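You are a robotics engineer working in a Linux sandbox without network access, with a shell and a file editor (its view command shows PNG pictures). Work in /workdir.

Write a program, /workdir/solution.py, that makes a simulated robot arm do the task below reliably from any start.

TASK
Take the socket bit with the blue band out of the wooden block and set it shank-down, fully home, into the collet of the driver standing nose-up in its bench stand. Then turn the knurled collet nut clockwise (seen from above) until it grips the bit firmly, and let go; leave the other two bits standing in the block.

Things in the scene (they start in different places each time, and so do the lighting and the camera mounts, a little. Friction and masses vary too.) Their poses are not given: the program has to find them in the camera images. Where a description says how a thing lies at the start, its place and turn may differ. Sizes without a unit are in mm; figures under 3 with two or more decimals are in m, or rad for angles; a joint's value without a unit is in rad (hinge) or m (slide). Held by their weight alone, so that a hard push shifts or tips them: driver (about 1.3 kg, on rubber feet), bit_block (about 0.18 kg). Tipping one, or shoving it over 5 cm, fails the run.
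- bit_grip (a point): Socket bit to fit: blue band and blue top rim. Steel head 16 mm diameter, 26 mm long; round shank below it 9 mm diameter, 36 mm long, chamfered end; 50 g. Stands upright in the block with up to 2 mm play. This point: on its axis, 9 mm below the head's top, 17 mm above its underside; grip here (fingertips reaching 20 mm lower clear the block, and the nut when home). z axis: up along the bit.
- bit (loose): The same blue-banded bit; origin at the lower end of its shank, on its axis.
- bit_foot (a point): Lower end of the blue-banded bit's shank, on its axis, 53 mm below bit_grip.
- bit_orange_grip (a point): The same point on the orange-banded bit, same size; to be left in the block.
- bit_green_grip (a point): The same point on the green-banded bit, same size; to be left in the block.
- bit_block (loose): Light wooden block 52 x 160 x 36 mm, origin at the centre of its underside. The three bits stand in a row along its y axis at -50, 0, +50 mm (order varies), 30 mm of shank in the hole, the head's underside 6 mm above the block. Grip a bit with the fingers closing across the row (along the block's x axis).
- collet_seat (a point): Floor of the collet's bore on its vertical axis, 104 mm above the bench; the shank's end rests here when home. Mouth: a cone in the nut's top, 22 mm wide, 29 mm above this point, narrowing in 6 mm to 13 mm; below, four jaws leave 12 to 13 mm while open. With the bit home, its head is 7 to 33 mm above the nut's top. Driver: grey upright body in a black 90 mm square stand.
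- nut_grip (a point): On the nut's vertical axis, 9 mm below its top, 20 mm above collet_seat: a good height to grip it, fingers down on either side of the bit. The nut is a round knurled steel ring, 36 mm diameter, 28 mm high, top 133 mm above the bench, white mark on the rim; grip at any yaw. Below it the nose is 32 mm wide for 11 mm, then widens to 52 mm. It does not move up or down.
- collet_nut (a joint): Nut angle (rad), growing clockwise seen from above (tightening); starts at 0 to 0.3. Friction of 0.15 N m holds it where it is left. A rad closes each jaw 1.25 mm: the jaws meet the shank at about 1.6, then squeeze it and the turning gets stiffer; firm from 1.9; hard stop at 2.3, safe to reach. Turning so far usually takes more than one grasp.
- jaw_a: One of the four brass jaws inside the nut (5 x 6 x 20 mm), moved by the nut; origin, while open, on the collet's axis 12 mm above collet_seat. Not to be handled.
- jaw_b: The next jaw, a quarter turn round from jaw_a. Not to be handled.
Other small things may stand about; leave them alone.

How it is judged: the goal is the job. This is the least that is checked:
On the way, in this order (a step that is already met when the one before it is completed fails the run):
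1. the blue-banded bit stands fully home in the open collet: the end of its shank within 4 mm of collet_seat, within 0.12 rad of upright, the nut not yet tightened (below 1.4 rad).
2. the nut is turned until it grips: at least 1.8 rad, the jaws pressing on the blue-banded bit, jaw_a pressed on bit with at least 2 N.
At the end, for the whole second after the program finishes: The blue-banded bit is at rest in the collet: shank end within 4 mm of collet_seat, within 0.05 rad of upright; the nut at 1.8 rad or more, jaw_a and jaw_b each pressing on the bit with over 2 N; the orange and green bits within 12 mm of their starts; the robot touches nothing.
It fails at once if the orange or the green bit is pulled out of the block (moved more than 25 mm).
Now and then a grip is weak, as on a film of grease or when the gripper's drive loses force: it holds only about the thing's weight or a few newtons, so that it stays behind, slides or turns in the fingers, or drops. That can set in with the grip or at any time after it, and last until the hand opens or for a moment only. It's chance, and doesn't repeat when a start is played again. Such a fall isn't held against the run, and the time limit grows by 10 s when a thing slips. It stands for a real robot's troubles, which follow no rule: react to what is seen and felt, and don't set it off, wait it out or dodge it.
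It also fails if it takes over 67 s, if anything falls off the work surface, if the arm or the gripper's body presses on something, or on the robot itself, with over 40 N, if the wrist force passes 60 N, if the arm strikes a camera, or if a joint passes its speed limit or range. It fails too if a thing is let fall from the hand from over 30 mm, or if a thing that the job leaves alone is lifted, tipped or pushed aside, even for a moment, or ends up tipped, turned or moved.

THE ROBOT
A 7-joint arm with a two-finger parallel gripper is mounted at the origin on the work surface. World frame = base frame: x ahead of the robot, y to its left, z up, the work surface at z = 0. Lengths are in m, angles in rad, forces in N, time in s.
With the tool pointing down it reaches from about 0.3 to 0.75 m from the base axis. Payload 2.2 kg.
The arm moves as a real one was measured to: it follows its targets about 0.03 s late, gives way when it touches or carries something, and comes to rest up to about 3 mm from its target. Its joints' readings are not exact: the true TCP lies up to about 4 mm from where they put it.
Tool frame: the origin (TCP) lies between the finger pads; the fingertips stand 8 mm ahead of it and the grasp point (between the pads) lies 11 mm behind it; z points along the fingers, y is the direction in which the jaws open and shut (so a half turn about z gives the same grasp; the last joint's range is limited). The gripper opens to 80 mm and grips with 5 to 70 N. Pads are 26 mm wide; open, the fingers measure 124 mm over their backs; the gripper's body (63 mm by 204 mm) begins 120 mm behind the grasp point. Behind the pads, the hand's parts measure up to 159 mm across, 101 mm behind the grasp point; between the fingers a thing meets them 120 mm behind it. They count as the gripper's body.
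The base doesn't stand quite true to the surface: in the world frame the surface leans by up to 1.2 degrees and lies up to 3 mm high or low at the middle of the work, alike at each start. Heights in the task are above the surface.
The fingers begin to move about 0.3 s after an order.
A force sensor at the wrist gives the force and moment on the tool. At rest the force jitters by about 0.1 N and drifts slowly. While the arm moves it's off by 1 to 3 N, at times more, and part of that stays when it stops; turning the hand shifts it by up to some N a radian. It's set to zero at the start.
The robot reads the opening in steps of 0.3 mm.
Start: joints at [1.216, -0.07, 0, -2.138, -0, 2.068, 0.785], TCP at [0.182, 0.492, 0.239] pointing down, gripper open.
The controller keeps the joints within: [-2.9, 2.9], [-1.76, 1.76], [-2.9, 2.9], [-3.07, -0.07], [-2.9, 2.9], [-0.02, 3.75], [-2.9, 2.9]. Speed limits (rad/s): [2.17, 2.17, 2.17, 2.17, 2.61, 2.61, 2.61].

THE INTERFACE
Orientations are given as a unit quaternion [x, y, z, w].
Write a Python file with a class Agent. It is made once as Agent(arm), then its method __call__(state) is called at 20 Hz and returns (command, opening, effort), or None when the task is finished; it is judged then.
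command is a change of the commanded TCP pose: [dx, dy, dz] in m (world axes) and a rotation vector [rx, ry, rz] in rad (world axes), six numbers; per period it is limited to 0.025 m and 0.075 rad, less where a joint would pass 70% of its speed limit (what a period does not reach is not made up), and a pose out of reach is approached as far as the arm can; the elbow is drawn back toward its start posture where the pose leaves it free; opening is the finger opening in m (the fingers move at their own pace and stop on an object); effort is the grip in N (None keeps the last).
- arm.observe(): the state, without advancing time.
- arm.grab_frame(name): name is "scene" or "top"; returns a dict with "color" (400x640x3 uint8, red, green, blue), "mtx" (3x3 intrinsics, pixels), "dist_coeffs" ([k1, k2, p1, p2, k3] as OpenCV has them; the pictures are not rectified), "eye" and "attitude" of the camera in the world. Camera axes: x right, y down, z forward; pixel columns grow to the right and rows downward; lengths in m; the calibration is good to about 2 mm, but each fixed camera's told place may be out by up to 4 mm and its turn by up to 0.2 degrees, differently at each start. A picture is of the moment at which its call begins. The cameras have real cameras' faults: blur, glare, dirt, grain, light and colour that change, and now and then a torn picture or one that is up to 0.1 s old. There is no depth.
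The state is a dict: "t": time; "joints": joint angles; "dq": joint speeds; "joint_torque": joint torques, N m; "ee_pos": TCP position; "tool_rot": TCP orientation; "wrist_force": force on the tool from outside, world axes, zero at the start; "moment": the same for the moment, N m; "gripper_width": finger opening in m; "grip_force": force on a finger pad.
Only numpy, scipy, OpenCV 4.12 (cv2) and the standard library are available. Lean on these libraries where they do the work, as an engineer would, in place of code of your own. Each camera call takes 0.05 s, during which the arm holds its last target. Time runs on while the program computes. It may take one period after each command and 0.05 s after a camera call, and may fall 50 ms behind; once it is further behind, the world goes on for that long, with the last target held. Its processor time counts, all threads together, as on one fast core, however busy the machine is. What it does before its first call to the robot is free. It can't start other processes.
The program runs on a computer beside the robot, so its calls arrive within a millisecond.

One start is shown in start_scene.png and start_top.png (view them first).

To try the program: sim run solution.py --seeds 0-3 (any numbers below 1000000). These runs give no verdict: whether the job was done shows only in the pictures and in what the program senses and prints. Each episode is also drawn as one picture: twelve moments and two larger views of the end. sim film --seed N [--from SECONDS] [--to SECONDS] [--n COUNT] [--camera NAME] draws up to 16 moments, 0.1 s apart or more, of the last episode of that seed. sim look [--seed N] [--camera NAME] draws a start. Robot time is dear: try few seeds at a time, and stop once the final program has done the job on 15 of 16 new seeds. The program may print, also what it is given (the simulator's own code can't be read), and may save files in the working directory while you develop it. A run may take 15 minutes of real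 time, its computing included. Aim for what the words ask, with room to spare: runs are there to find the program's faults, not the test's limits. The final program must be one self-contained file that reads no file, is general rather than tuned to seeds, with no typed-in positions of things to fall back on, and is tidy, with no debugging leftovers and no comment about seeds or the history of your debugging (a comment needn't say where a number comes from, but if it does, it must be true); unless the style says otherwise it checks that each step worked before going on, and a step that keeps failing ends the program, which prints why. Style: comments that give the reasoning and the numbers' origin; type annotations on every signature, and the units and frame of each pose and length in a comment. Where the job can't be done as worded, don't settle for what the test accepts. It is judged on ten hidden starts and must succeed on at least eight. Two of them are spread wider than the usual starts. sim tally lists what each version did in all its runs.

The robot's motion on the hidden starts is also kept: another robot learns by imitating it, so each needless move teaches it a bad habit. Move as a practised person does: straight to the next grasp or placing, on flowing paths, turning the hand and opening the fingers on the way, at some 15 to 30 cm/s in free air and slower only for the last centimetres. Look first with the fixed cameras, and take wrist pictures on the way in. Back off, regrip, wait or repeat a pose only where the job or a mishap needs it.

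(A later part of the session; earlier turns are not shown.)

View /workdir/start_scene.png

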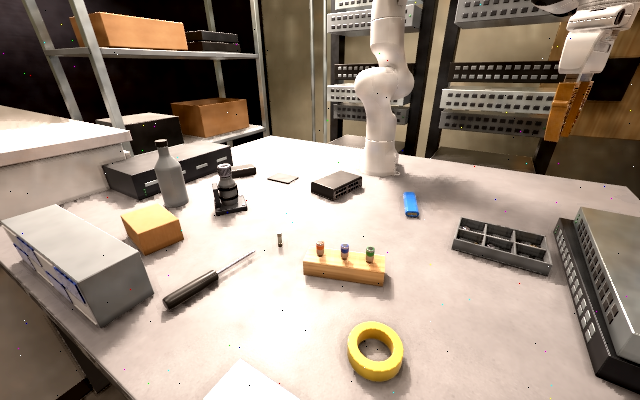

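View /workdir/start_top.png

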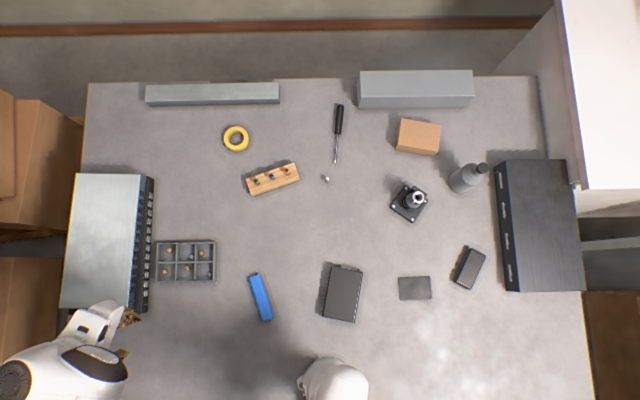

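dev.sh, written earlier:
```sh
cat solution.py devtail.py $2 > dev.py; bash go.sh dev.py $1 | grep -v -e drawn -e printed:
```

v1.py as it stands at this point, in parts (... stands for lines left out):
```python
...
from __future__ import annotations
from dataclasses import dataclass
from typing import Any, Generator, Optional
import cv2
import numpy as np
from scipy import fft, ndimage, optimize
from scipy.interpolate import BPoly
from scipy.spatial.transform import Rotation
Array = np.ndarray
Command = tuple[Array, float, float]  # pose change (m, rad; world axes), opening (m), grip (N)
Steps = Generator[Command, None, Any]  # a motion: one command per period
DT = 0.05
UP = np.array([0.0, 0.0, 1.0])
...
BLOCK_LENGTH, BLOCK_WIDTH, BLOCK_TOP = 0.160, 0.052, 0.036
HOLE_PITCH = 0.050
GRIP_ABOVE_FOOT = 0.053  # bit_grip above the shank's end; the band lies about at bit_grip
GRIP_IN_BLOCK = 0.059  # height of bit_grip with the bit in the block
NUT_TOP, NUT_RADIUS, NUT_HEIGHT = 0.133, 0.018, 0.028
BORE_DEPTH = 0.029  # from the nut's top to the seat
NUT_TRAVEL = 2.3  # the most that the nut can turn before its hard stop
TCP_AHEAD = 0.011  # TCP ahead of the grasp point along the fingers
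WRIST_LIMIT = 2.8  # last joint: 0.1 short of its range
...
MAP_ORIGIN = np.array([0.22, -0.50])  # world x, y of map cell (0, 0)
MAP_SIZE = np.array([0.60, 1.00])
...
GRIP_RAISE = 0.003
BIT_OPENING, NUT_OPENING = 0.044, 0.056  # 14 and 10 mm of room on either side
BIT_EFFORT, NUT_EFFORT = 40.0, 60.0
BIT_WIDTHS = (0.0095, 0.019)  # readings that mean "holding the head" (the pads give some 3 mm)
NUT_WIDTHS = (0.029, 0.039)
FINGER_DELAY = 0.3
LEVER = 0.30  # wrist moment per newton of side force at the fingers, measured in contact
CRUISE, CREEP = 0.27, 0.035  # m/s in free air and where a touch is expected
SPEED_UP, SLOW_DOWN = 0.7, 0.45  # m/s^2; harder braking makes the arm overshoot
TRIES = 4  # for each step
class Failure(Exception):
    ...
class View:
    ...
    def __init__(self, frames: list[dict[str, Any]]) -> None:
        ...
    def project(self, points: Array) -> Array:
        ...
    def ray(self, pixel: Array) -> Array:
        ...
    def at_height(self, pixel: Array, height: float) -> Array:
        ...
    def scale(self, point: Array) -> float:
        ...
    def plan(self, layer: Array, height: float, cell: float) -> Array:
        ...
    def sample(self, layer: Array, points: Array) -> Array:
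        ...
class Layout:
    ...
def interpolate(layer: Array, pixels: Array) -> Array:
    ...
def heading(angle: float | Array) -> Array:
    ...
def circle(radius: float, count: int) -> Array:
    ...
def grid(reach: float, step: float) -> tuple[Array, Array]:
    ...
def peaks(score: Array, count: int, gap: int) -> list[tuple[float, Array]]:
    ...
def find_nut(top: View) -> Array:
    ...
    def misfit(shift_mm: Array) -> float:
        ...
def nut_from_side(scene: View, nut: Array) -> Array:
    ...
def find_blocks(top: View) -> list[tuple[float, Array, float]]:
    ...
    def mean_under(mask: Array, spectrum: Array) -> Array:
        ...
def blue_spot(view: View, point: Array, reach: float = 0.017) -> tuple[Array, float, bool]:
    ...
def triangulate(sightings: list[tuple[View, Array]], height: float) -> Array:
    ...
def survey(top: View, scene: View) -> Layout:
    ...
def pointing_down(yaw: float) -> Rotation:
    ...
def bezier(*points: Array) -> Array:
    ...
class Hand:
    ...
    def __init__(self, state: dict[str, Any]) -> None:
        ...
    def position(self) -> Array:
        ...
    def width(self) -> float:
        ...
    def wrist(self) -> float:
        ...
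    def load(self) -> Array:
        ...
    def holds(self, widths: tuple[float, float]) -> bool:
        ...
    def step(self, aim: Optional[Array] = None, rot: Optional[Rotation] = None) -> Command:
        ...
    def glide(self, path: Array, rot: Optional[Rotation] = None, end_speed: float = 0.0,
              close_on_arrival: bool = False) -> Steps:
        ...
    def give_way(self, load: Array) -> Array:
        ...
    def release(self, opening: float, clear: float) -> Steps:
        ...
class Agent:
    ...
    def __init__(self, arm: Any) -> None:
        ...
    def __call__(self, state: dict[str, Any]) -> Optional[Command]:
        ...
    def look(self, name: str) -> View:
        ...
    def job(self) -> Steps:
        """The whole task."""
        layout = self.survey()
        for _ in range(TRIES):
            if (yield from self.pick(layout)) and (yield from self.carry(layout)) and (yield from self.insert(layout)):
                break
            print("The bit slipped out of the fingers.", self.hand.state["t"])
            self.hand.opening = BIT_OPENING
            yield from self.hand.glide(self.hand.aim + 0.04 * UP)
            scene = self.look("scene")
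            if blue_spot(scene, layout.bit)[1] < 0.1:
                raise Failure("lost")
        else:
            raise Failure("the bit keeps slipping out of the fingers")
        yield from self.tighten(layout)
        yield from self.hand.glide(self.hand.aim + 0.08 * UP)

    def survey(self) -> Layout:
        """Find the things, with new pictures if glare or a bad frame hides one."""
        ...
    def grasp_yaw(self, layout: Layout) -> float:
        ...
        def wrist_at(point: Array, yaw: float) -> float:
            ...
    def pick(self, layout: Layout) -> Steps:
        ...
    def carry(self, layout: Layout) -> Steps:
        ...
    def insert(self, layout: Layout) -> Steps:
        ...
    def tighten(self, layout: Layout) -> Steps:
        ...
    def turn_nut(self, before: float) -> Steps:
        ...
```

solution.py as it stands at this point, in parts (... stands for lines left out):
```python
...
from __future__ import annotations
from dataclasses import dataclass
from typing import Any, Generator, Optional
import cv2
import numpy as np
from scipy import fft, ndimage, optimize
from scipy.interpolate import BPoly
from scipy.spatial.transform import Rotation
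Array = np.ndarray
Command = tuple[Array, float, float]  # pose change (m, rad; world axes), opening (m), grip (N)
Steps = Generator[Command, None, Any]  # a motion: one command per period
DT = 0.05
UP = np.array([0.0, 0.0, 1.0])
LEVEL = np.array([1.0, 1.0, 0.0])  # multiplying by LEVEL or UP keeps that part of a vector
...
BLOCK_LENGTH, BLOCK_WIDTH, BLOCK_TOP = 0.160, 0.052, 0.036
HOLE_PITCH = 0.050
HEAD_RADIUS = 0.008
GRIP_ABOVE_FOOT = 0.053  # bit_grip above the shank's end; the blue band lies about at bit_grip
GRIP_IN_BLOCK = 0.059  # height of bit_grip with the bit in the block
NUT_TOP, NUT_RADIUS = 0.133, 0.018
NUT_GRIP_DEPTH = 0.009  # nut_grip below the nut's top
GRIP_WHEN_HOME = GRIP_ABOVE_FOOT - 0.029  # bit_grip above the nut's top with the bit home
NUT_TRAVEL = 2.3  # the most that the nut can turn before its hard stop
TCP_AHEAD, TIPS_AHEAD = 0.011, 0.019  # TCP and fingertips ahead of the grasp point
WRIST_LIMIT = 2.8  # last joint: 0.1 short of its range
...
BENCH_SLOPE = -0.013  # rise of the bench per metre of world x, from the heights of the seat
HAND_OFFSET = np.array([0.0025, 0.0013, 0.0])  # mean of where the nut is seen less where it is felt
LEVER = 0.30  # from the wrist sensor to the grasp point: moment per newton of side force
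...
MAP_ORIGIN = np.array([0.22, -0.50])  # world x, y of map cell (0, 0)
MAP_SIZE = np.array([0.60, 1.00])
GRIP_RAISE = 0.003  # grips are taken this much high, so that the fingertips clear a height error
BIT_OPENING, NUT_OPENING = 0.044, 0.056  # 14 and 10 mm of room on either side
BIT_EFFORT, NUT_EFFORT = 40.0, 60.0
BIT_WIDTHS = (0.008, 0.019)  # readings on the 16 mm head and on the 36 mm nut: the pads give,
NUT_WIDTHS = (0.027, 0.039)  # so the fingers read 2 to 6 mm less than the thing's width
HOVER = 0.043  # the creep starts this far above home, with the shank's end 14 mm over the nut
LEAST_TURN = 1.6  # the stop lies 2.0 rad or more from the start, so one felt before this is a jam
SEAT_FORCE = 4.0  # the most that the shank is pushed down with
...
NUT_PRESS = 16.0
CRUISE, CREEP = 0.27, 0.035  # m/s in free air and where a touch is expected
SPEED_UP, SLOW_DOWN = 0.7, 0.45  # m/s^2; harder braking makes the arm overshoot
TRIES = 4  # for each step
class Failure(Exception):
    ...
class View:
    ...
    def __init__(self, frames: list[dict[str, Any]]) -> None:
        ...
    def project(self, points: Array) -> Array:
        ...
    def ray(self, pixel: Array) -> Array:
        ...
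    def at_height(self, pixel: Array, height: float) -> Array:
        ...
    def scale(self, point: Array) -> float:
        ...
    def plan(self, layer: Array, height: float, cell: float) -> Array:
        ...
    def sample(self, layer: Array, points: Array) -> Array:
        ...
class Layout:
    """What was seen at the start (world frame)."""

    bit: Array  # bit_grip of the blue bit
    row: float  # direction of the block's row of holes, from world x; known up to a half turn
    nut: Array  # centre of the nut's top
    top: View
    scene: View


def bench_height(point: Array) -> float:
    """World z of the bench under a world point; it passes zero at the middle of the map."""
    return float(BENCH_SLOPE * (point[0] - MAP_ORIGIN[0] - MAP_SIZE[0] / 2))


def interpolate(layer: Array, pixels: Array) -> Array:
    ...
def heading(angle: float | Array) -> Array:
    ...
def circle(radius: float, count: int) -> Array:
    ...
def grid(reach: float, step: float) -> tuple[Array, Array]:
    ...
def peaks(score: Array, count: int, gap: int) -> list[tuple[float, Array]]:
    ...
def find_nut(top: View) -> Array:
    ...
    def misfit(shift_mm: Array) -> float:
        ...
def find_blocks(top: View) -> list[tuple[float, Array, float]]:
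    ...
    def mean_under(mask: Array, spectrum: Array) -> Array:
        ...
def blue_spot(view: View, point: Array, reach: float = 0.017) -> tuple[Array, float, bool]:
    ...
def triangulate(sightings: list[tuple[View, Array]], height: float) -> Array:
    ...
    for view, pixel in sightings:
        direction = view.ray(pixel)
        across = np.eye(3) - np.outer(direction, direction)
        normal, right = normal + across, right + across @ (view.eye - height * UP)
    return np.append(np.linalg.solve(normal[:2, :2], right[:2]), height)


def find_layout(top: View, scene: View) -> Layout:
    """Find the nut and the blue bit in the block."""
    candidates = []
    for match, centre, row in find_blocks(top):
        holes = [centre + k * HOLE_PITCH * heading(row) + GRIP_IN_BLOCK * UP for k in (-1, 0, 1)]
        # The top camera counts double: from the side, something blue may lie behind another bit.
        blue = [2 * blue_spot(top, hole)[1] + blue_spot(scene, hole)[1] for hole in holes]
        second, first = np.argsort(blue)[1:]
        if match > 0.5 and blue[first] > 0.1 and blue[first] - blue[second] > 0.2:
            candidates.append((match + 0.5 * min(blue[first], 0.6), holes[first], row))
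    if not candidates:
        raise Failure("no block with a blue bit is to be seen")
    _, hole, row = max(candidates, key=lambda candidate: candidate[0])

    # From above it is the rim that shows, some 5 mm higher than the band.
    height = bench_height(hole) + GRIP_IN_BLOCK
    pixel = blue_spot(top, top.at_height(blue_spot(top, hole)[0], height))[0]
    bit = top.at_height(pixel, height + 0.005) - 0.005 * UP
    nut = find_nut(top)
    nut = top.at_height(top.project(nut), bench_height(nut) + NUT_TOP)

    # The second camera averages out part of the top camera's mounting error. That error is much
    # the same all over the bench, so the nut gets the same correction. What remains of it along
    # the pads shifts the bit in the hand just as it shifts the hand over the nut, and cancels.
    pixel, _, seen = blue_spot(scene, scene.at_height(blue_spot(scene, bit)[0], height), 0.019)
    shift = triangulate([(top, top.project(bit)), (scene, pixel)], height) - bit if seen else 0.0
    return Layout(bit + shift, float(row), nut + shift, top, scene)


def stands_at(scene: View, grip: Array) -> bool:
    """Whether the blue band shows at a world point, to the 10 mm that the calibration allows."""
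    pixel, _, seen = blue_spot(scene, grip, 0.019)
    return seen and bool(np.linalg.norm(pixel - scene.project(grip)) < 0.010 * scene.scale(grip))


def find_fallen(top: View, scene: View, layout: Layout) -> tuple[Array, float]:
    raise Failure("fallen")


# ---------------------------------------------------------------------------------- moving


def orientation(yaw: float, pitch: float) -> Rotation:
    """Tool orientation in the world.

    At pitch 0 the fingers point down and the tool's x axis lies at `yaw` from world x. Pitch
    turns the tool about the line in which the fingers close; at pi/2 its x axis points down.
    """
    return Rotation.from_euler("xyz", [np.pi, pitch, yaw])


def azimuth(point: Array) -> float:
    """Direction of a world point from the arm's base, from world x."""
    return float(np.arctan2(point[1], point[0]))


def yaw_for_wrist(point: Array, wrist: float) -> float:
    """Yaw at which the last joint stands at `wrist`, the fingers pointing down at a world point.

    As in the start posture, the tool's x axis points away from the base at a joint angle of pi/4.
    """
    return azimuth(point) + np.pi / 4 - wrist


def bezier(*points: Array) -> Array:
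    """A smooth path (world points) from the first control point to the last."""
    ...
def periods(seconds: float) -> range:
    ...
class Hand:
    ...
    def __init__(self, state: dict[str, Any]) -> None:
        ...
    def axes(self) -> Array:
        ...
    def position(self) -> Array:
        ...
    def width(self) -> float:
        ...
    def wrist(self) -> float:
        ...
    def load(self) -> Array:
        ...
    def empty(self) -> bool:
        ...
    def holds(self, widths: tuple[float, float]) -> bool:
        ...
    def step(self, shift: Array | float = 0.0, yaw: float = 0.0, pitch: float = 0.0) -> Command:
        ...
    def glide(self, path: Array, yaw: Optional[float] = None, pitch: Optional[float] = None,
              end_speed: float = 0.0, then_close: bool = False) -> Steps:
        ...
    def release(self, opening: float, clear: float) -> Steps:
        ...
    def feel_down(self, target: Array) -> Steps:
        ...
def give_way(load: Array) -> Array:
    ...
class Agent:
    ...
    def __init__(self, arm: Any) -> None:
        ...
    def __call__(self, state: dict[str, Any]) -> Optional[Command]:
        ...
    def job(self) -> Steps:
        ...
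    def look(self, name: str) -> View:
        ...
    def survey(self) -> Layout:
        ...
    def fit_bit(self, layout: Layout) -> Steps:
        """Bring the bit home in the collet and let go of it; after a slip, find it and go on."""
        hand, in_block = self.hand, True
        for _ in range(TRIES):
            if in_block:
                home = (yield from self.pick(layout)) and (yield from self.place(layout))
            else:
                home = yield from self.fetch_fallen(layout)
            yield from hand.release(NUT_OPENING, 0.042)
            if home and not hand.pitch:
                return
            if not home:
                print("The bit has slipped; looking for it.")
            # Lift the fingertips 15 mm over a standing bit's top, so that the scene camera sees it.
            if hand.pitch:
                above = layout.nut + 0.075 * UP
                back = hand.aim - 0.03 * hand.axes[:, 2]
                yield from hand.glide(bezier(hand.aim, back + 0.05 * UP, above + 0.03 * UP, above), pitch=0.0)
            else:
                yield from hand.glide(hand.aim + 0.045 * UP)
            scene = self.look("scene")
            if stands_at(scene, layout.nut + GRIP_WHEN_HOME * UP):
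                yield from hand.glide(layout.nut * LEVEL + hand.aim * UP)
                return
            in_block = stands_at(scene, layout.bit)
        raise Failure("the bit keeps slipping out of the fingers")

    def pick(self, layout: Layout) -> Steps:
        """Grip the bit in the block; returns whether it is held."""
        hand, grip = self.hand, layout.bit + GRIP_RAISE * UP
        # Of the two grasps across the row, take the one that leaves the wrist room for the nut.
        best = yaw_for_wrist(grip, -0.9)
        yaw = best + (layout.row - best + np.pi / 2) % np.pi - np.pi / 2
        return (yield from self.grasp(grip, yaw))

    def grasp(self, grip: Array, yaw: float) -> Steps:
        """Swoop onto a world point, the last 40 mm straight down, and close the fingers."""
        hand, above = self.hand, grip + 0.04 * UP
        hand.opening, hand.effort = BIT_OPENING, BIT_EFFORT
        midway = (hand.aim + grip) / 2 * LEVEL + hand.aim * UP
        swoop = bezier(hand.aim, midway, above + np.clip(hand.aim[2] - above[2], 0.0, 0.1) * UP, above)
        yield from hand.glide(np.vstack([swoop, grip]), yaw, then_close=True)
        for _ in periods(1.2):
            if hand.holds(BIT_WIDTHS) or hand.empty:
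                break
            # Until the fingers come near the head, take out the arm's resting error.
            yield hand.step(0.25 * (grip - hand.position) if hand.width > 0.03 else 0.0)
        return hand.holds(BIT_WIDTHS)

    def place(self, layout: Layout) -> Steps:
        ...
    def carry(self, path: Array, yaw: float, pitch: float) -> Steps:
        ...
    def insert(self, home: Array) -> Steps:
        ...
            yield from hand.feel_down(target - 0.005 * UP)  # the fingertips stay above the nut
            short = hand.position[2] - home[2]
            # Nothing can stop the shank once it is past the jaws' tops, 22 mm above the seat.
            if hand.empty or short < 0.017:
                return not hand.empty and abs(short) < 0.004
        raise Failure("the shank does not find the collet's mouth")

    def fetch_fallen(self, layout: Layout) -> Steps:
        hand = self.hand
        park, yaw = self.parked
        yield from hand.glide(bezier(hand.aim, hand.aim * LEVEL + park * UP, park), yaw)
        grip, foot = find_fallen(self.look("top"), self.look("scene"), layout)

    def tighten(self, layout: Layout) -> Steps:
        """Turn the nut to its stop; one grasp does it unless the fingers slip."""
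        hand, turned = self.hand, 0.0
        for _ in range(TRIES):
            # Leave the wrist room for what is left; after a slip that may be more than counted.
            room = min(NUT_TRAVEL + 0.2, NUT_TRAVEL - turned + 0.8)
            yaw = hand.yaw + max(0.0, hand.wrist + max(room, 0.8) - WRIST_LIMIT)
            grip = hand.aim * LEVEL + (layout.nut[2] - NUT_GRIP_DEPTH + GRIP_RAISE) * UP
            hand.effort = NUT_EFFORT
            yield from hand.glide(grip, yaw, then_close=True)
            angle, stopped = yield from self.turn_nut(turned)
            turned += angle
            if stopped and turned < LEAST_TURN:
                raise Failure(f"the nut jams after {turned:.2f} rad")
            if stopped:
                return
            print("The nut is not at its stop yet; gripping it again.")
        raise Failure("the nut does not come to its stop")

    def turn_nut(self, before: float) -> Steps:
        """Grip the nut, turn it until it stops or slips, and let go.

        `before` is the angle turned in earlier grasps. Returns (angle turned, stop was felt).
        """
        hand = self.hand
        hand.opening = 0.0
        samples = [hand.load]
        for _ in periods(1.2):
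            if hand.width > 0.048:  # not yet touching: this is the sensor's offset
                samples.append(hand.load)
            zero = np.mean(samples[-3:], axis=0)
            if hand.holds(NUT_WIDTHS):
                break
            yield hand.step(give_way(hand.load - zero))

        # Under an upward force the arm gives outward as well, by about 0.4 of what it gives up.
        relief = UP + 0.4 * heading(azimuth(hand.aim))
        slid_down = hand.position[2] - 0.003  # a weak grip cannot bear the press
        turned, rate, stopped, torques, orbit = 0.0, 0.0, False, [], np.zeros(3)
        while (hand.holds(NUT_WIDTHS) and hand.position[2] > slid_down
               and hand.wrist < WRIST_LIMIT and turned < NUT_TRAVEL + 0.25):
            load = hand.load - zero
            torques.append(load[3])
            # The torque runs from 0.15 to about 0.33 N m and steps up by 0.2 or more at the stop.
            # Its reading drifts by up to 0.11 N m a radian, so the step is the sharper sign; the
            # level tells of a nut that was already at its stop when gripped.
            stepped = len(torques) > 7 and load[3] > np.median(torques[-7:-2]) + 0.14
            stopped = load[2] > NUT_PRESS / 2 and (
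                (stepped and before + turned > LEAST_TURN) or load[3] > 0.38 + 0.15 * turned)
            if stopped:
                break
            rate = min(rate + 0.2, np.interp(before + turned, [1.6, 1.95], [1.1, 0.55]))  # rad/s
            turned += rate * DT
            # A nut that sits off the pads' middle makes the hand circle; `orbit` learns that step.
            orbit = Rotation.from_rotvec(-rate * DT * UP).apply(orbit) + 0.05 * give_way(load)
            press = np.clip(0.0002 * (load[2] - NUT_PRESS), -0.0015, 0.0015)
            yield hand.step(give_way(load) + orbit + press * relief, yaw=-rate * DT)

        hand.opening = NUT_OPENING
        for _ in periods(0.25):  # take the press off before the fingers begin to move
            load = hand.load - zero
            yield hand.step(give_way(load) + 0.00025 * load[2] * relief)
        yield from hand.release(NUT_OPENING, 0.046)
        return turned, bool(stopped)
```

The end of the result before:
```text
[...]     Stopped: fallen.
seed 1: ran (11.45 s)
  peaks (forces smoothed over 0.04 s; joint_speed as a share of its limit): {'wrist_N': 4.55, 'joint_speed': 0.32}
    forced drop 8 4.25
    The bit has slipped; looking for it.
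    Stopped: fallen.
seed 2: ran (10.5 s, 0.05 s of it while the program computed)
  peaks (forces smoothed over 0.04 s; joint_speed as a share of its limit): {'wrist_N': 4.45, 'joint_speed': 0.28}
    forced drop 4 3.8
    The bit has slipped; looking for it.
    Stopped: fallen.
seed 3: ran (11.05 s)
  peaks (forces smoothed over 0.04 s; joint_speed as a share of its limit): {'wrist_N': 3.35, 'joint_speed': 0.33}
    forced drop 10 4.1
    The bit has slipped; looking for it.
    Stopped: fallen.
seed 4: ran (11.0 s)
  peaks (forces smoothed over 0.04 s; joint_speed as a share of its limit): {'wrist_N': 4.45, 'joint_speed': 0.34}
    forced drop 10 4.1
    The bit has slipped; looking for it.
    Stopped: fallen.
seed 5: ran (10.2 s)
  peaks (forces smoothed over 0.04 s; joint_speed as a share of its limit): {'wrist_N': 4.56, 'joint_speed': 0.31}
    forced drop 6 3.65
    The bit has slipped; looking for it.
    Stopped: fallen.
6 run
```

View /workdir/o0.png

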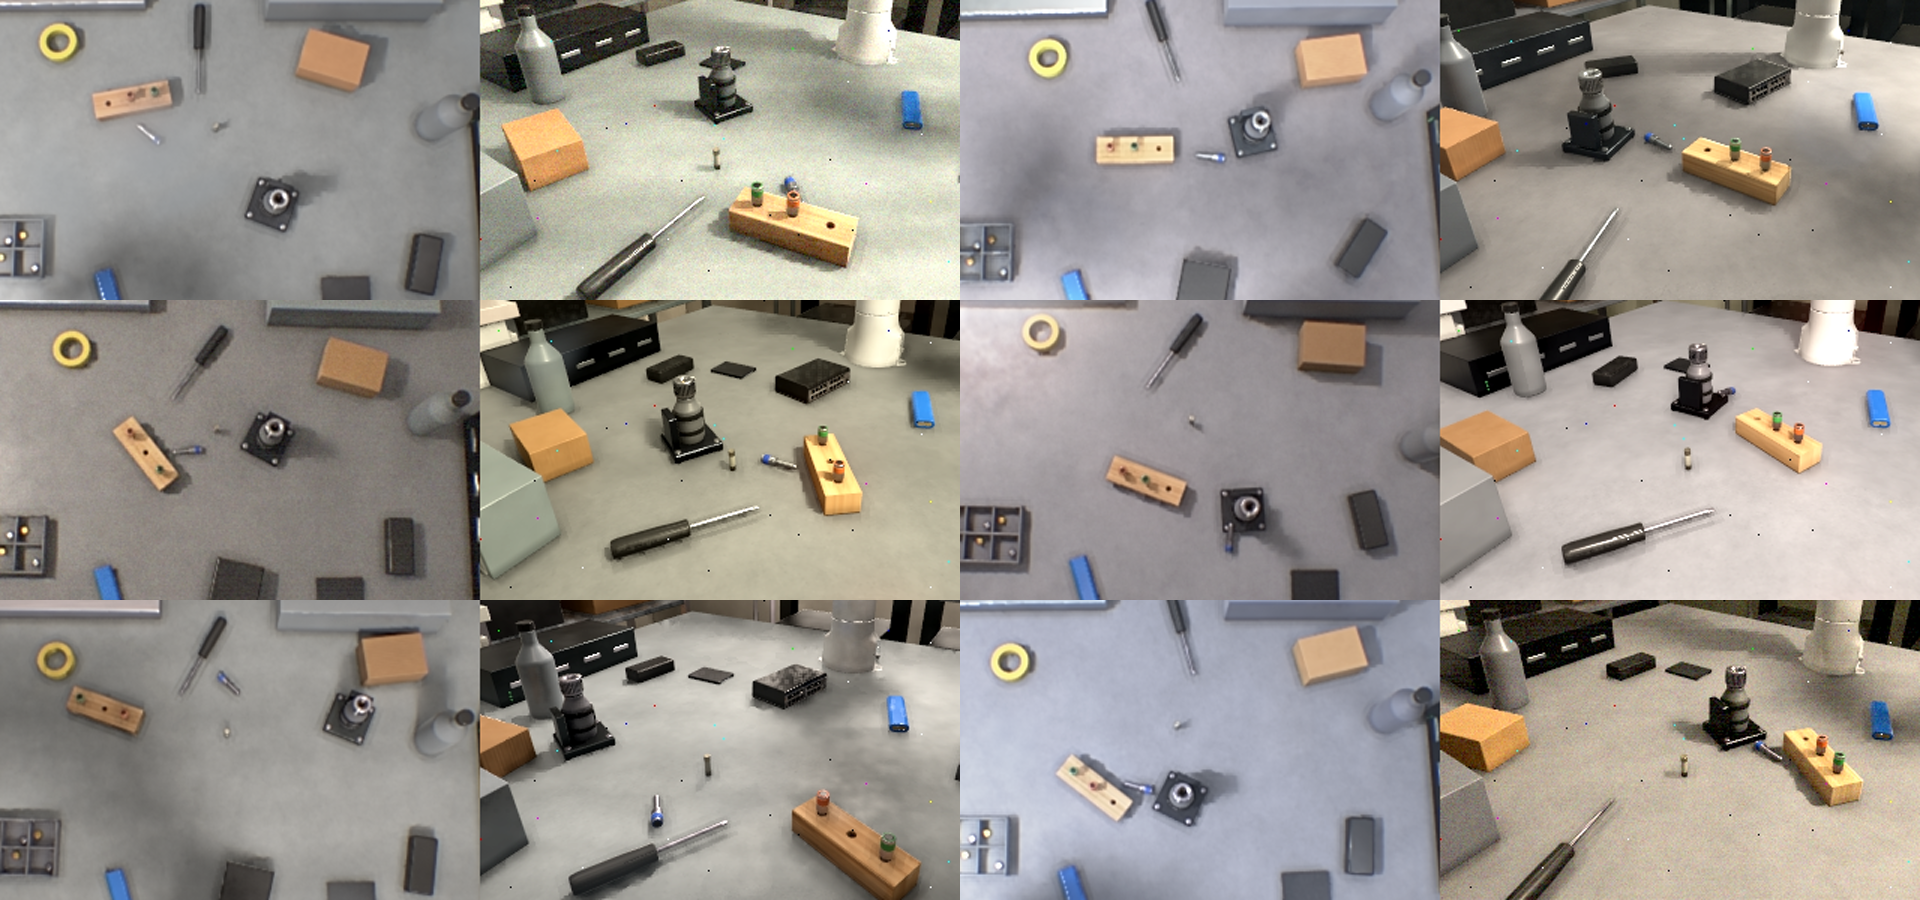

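```bash
cd /workdir; for s in 0 1 2 3 4 5; do cp data/r$s.pkl data/drop$s.pkl; done; python3 - <<'E'
s=open('solution.py').read()
def cut(s,a,b,new=''):
    i=s.index(a);j=s.index(b,i) if b else len(s);return s[:i]+new+s[j:]
s=cut(s,"def find_fallen","# ---------------------------------------------------------------------------------- moving",'''def find_fallen(top: View, scene: View, layout: Layout) -> tuple[Array, float]:
    """A bit that lies on the bench, as (bit_grip, direction of its shank from world x).

    The pictures are compared with those of the start, so the arm must stand where it did then.
    """
    cell = 0.0025
    new_blue = np.minimum(top.blueness, top.blueness - cv2.dilate(layout.top.blueness, np.ones((3, 3))))
    blueness, index = peaks(top.plan(cv2.blur(new_blue, (3, 3)), HEAD_RADIUS, cell), 1, 1)[0]
    if blueness < 0.05:
        raise Failure("the bit has fallen and is not to be seen")
    grip = np.append(MAP_ORIGIN + index * cell, HEAD_RADIUS)
    grip = top.at_height(blue_spot(top, grip, 0.013)[0], bench_height(grip) + HEAD_RADIUS)

    # The rest of the bit is a streak of changed pixels that leads away from the band.
    angles = np.radians(np.arange(0.0, 360.0, 3.0))
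    streaks = grip + heading(angles)[:, None] * np.linspace(0.012, GRIP_ABOVE_FOOT - 0.003, 14)[:, None]
    score = np.zeros(len(angles))
    # The scene camera's error is about the opposite of the top camera's, from their common mean.
    for now, then, offset in ((top, layout.top, 0.0), (scene, layout.scene, 2 * layout.shift)):
        change = cv2.log(now.grey + 10.0) - cv2.log(then.grey + 10.0)
        change = cv2.GaussianBlur(np.abs(change - cv2.blur(change, (31, 31))), (0, 0), 0.8)
        score += np.sqrt(now.sample(change, streaks + offset)).mean(axis=1)
    return grip + layout.shift, float(angles[ndimage.gaussian_filter1d(score, 1.5, mode="wrap").argmax()])


''')
s=s.replace('''    top: View
    scene: View
''','''    shift: Array  # correction that was added to the top camera's positions
    top: View
    scene: View
''').replace("- bit if seen else 0.0","- bit if seen else np.zeros(3)").replace("nut + shift, top, scene)","nut + shift, shift, top, scene)")
s=cut(s,"    def fetch_fallen","    def tighten",'''    def fetch_fallen(self, layout: Layout) -> Steps:
        """Pick the bit off the bench and put it in the collet; returns whether it felt home.

        Taken from above, it lies across the fingers, so the hand goes to the collet sideways on.
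        """
        hand = self.hand
        park, yaw = self.parked
        yield from hand.glide(bezier(hand.aim, hand.aim * LEVEL + park * UP, park), yaw)
        bit, shank = find_fallen(self.look("top"), self.look("scene"), layout)
        # At the nut's height the hand measures 159 by 63 mm.
        to_nut = Rotation.from_euler("z", -shank).apply(layout.nut - bit)
        if abs(to_nut[0]) < 0.034 + NUT_RADIUS and abs(to_nut[1]) < 0.082 + NUT_RADIUS:
            raise Failure("the bit has fallen too close to the driver to be picked up")

        # The tool's x axis is to point along the shank. The wrist falls 0.4 rad short of a half
        # turn each way; the closing fingers swing the bit round by that much.
        middle = yaw_for_wrist(bit, 0.0)
        yaw = middle + np.clip((shank - middle + np.pi) % (2 * np.pi) - np.pi, -2.75, 2.75)
        hand.opening = 0.034  # narrower than usual: the bit often lies beside something
        on_bench = bit + (TIPS_AHEAD - HEAD_RADIUS) * UP
        above = on_bench + (BLOCK_TOP + 0.01) * UP
        yield from hand.glide(bezier(park, above * LEVEL + park * UP, above * LEVEL + park * UP, above), yaw,
                              end_speed=CREEP)
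        yield from hand.feel_down(on_bench - 0.006 * UP)
        if hand.position[2] > on_bench[2] + 0.006:
            raise Failure("something is in the way of the fingers beside the fallen bit")
        clearance = 0.0015  # so that the fingertips do not drag on the bench
        yield hand.step(clearance * UP)
        if not (yield from self.close_on_bit(hand.position + clearance * UP)):
            return False

        # The wrist goes to the block's side of the driver and a little toward the base: 2 rad
        # round from the driver's direction it is well within reach wherever that stands.
        yaw = azimuth(layout.nut) + 2.0
        ahead = TIPS_AHEAD + clearance - HEAD_RADIUS  # the bit's axis, from the grasp point
        home = layout.nut + GRIP_WHEN_HOME * UP + ahead * heading(yaw)
        high = home + (HOVER + 0.02) * UP
        arc = bezier(hand.aim, hand.aim * LEVEL + high * UP, high)
        return ((yield from self.carry(hand.aim + 0.12 * UP, hand.yaw, 0.0))
                and (yield from self.carry(bezier(hand.aim, hand.aim * LEVEL + high * UP, high), yaw, 0.0))
                and (yield from self.carry(home + HOVER * UP, yaw, np.pi / 2))
                and (yield from self.insert(home)))

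''')
s=s.replace("        arc = bezier(hand.aim, hand.aim * LEVEL + high * UP, high)\n","")
s=cut(s,"        return (yield from self.grasp(grip, yaw))","        for _ in periods(1.2):",'''        hand.opening = BIT_OPENING
        above = grip + 0.04 * UP  # from here, with the fingertips over the head, straight down
        midway = (hand.aim + grip) / 2 * LEVEL + hand.aim * UP
        swoop = bezier(hand.aim, midway, above + np.clip(hand.aim[2] - above[2], 0.0, 0.1) * UP, above)
        yield from hand.glide(np.vstack([swoop, grip]), yaw, then_close=True)
        return (yield from self.close_on_bit(grip))

    def close_on_bit(self, grip: Array) -> Steps:
        """Close the fingers with the hand at a world point; returns whether the bit is held."""
        hand = self.hand
        hand.opening = 0.0
''')
s=cut(s,"            # Lift the fingertips 15 mm","            scene = self.look",'''            # Lift the fingertips over a standing bit's top, so that the scene camera sees it.
            yield from hand.glide(hand.aim + 0.045 * UP, pitch=0.0)
''')
open('solution.py','w').write(s)
E
cat > ff.py <<'E'
import sys,pickle
from solution import *
ims=[]
for s in range(6):
    log,pics=pickle.load(open(f'data/drop{s}.pkl','rb'))
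    L=find_layout(View(pics[0][2]),View(pics[1][2]));top=View([p for p in pics if p[0]=='top'][-1][2]);sc=View(pics[-1][2])
    g,a=find_fallen(top,sc,L);print(g,a,Rotation.from_euler("z", -a).apply(L.nut - g))
    for v,o in((top,-L.shift),(sc,L.shift)):
        u=np.round(v.project(g)).astype(int);h=25;k=6
        im=cv2.resize(v.image[u[1]-h:u[1]+h,u[0]-h:u[0]+h,::-1].astype(np.uint8),None,fx=k,fy=k,interpolation=cv2.INTER_CUBIC)
        for q in (v.project(g+o+np.linspace(0,.053,4)[:,None]*heading(a))-u+h+.5)*k-.5: cv2.circle(im,tuple(np.round(q).astype(int)),2,(0,0,255),-1)
        ims.append(im)
cv2.imwrite('o0.png',np.vstack([np.hstack(ims[:6]),np.hstack(ims[6:])]))
E
python3 ff.py
```

View /workdir/o0.png

```text
[0.58878453 0.11427727 0.0070575 ] 0.9424777960769379 [-0.27626338 -0.03041429  0.12679588]
[ 0.55360161 -0.09637232  0.0075775 ] 1.2566370614359172 [-0.05120639 -0.07152479  0.12435502]
[0.5721049  0.03051347 0.0073175 ] 1.6231562043547265 [-0.15181117 -0.01907753  0.12465083]
[ 0.34182539 -0.09643124  0.0103075 ] 6.178465552059927 [ 0.08645681 -0.0186032   0.12391693]
[7.36522603e-01 8.42197364e-05 5.20500000e-03] 4.031710572106901 [0.27270367 0.10409057 0.1261622 ]
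[0.47603235 0.05142551 0.008585  ] 1.0995574287564276 [-0.06838417 -0.01420445  0.12523131]
```

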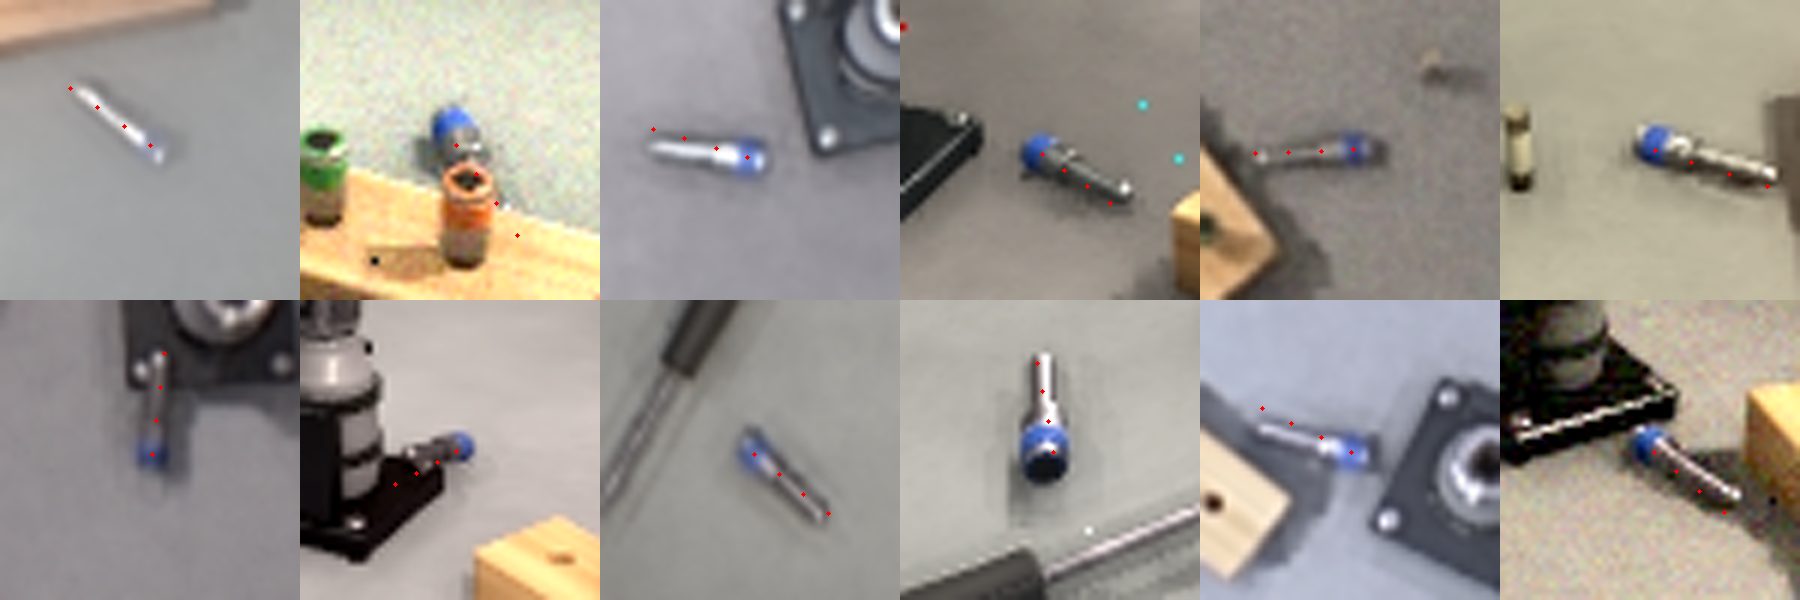

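```bash
cd /workdir; python3 - <<'E'
s=open('solution.py').read()
def cut(s,a,b,new=''):
    i=s.index(a);j=s.index(b,i) if b else len(s);return s[:i]+new+s[j:]
s=cut(s,"    score = np.zeros(len(angles))","    return grip + layout.shift",'''    change = cv2.log(top.grey + 10.0) - cv2.log(layout.top.grey + 10.0)
    change = np.abs(change - cv2.blur(change, (31, 31)))  # less the slow change of the light
    score = np.sqrt(top.sample(cv2.GaussianBlur(change, (0, 0), 0.8), streaks)).mean(axis=1)
''')
s=s.replace("find_fallen(top: View, scene: View,","find_fallen(top: View,").replace('find_fallen(self.look("top"), self.look("scene"),','find_fallen(self.look("top"),')
s=s.replace("    top: View\n    scene: View\n","    top: View  # the top camera's picture, to compare later ones with\n").replace("shift, top, scene)","shift, top)")
s=s.replace("The pictures are compared with those of","The picture is compared with that of")
open('solution.py','w').write(s)
E
sed -i 's/find_fallen(top,sc,L)/find_fallen(top,L)/' ff.py; python3 ff.py;  bash dev.sh 0-2 f_drop.py
```

```text
[0.58878453 0.11427727 0.0070575 ] 0.8901179185171081 [-0.27429301 -0.04483112  0.12679588]
[ 0.55360161 -0.09637232  0.0075775 ] 1.413716694115407 [-0.0617649  -0.06263376  0.12435502]
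[0.5721049  0.03051347 0.0073175 ] 1.8325957145940461 [-0.15246018  0.01290267  0.12465083]
[ 0.34182539 -0.09643124  0.0103075 ] 6.178465552059927 [ 0.08645681 -0.0186032   0.12391693]
[7.36522603e-01 8.42197364e-05 5.20500000e-03] 3.8746309394274117 [0.25306288 0.14546929 0.1261622 ]
[0.47603235 0.05142551 0.008585  ] 1.4660765716752369 [-0.06893254  0.0112457   0.12523131]
seed 0: ran (31.85 s)
  peaks (forces smoothed over 0.04 s; joint_speed as a share of its limit): {'wrist_N': 16.89, 'joint_speed': 0.56}
    forced drop 8 4.1
    The bit has slipped; looking for it.
    Done: the bit is in the collet and the nut is at its stop.
seed 1: ran (33.75 s)
  peaks (forces smoothed over 0.04 s; joint_speed as a share of its limit): {'wrist_N': 16.39, 'joint_speed': 0.58}
    forced drop 10 4.35
    The bit has slipped; looking for it.
    Done: the bit is in the collet and the nut is at its stop.
seed 2: ran (33.4 s)
  peaks (forces smoothed over 0.04 s; joint_speed as a share of its limit): {'wrist_N': 16.58, 'joint_speed': 0.59}
    forced drop 15 4.3
    The bit has slipped; looking for it.
    The bit has slipped; looking for it.
    Done: the bit is in the collet and the nut is at its stop.
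3 run
```

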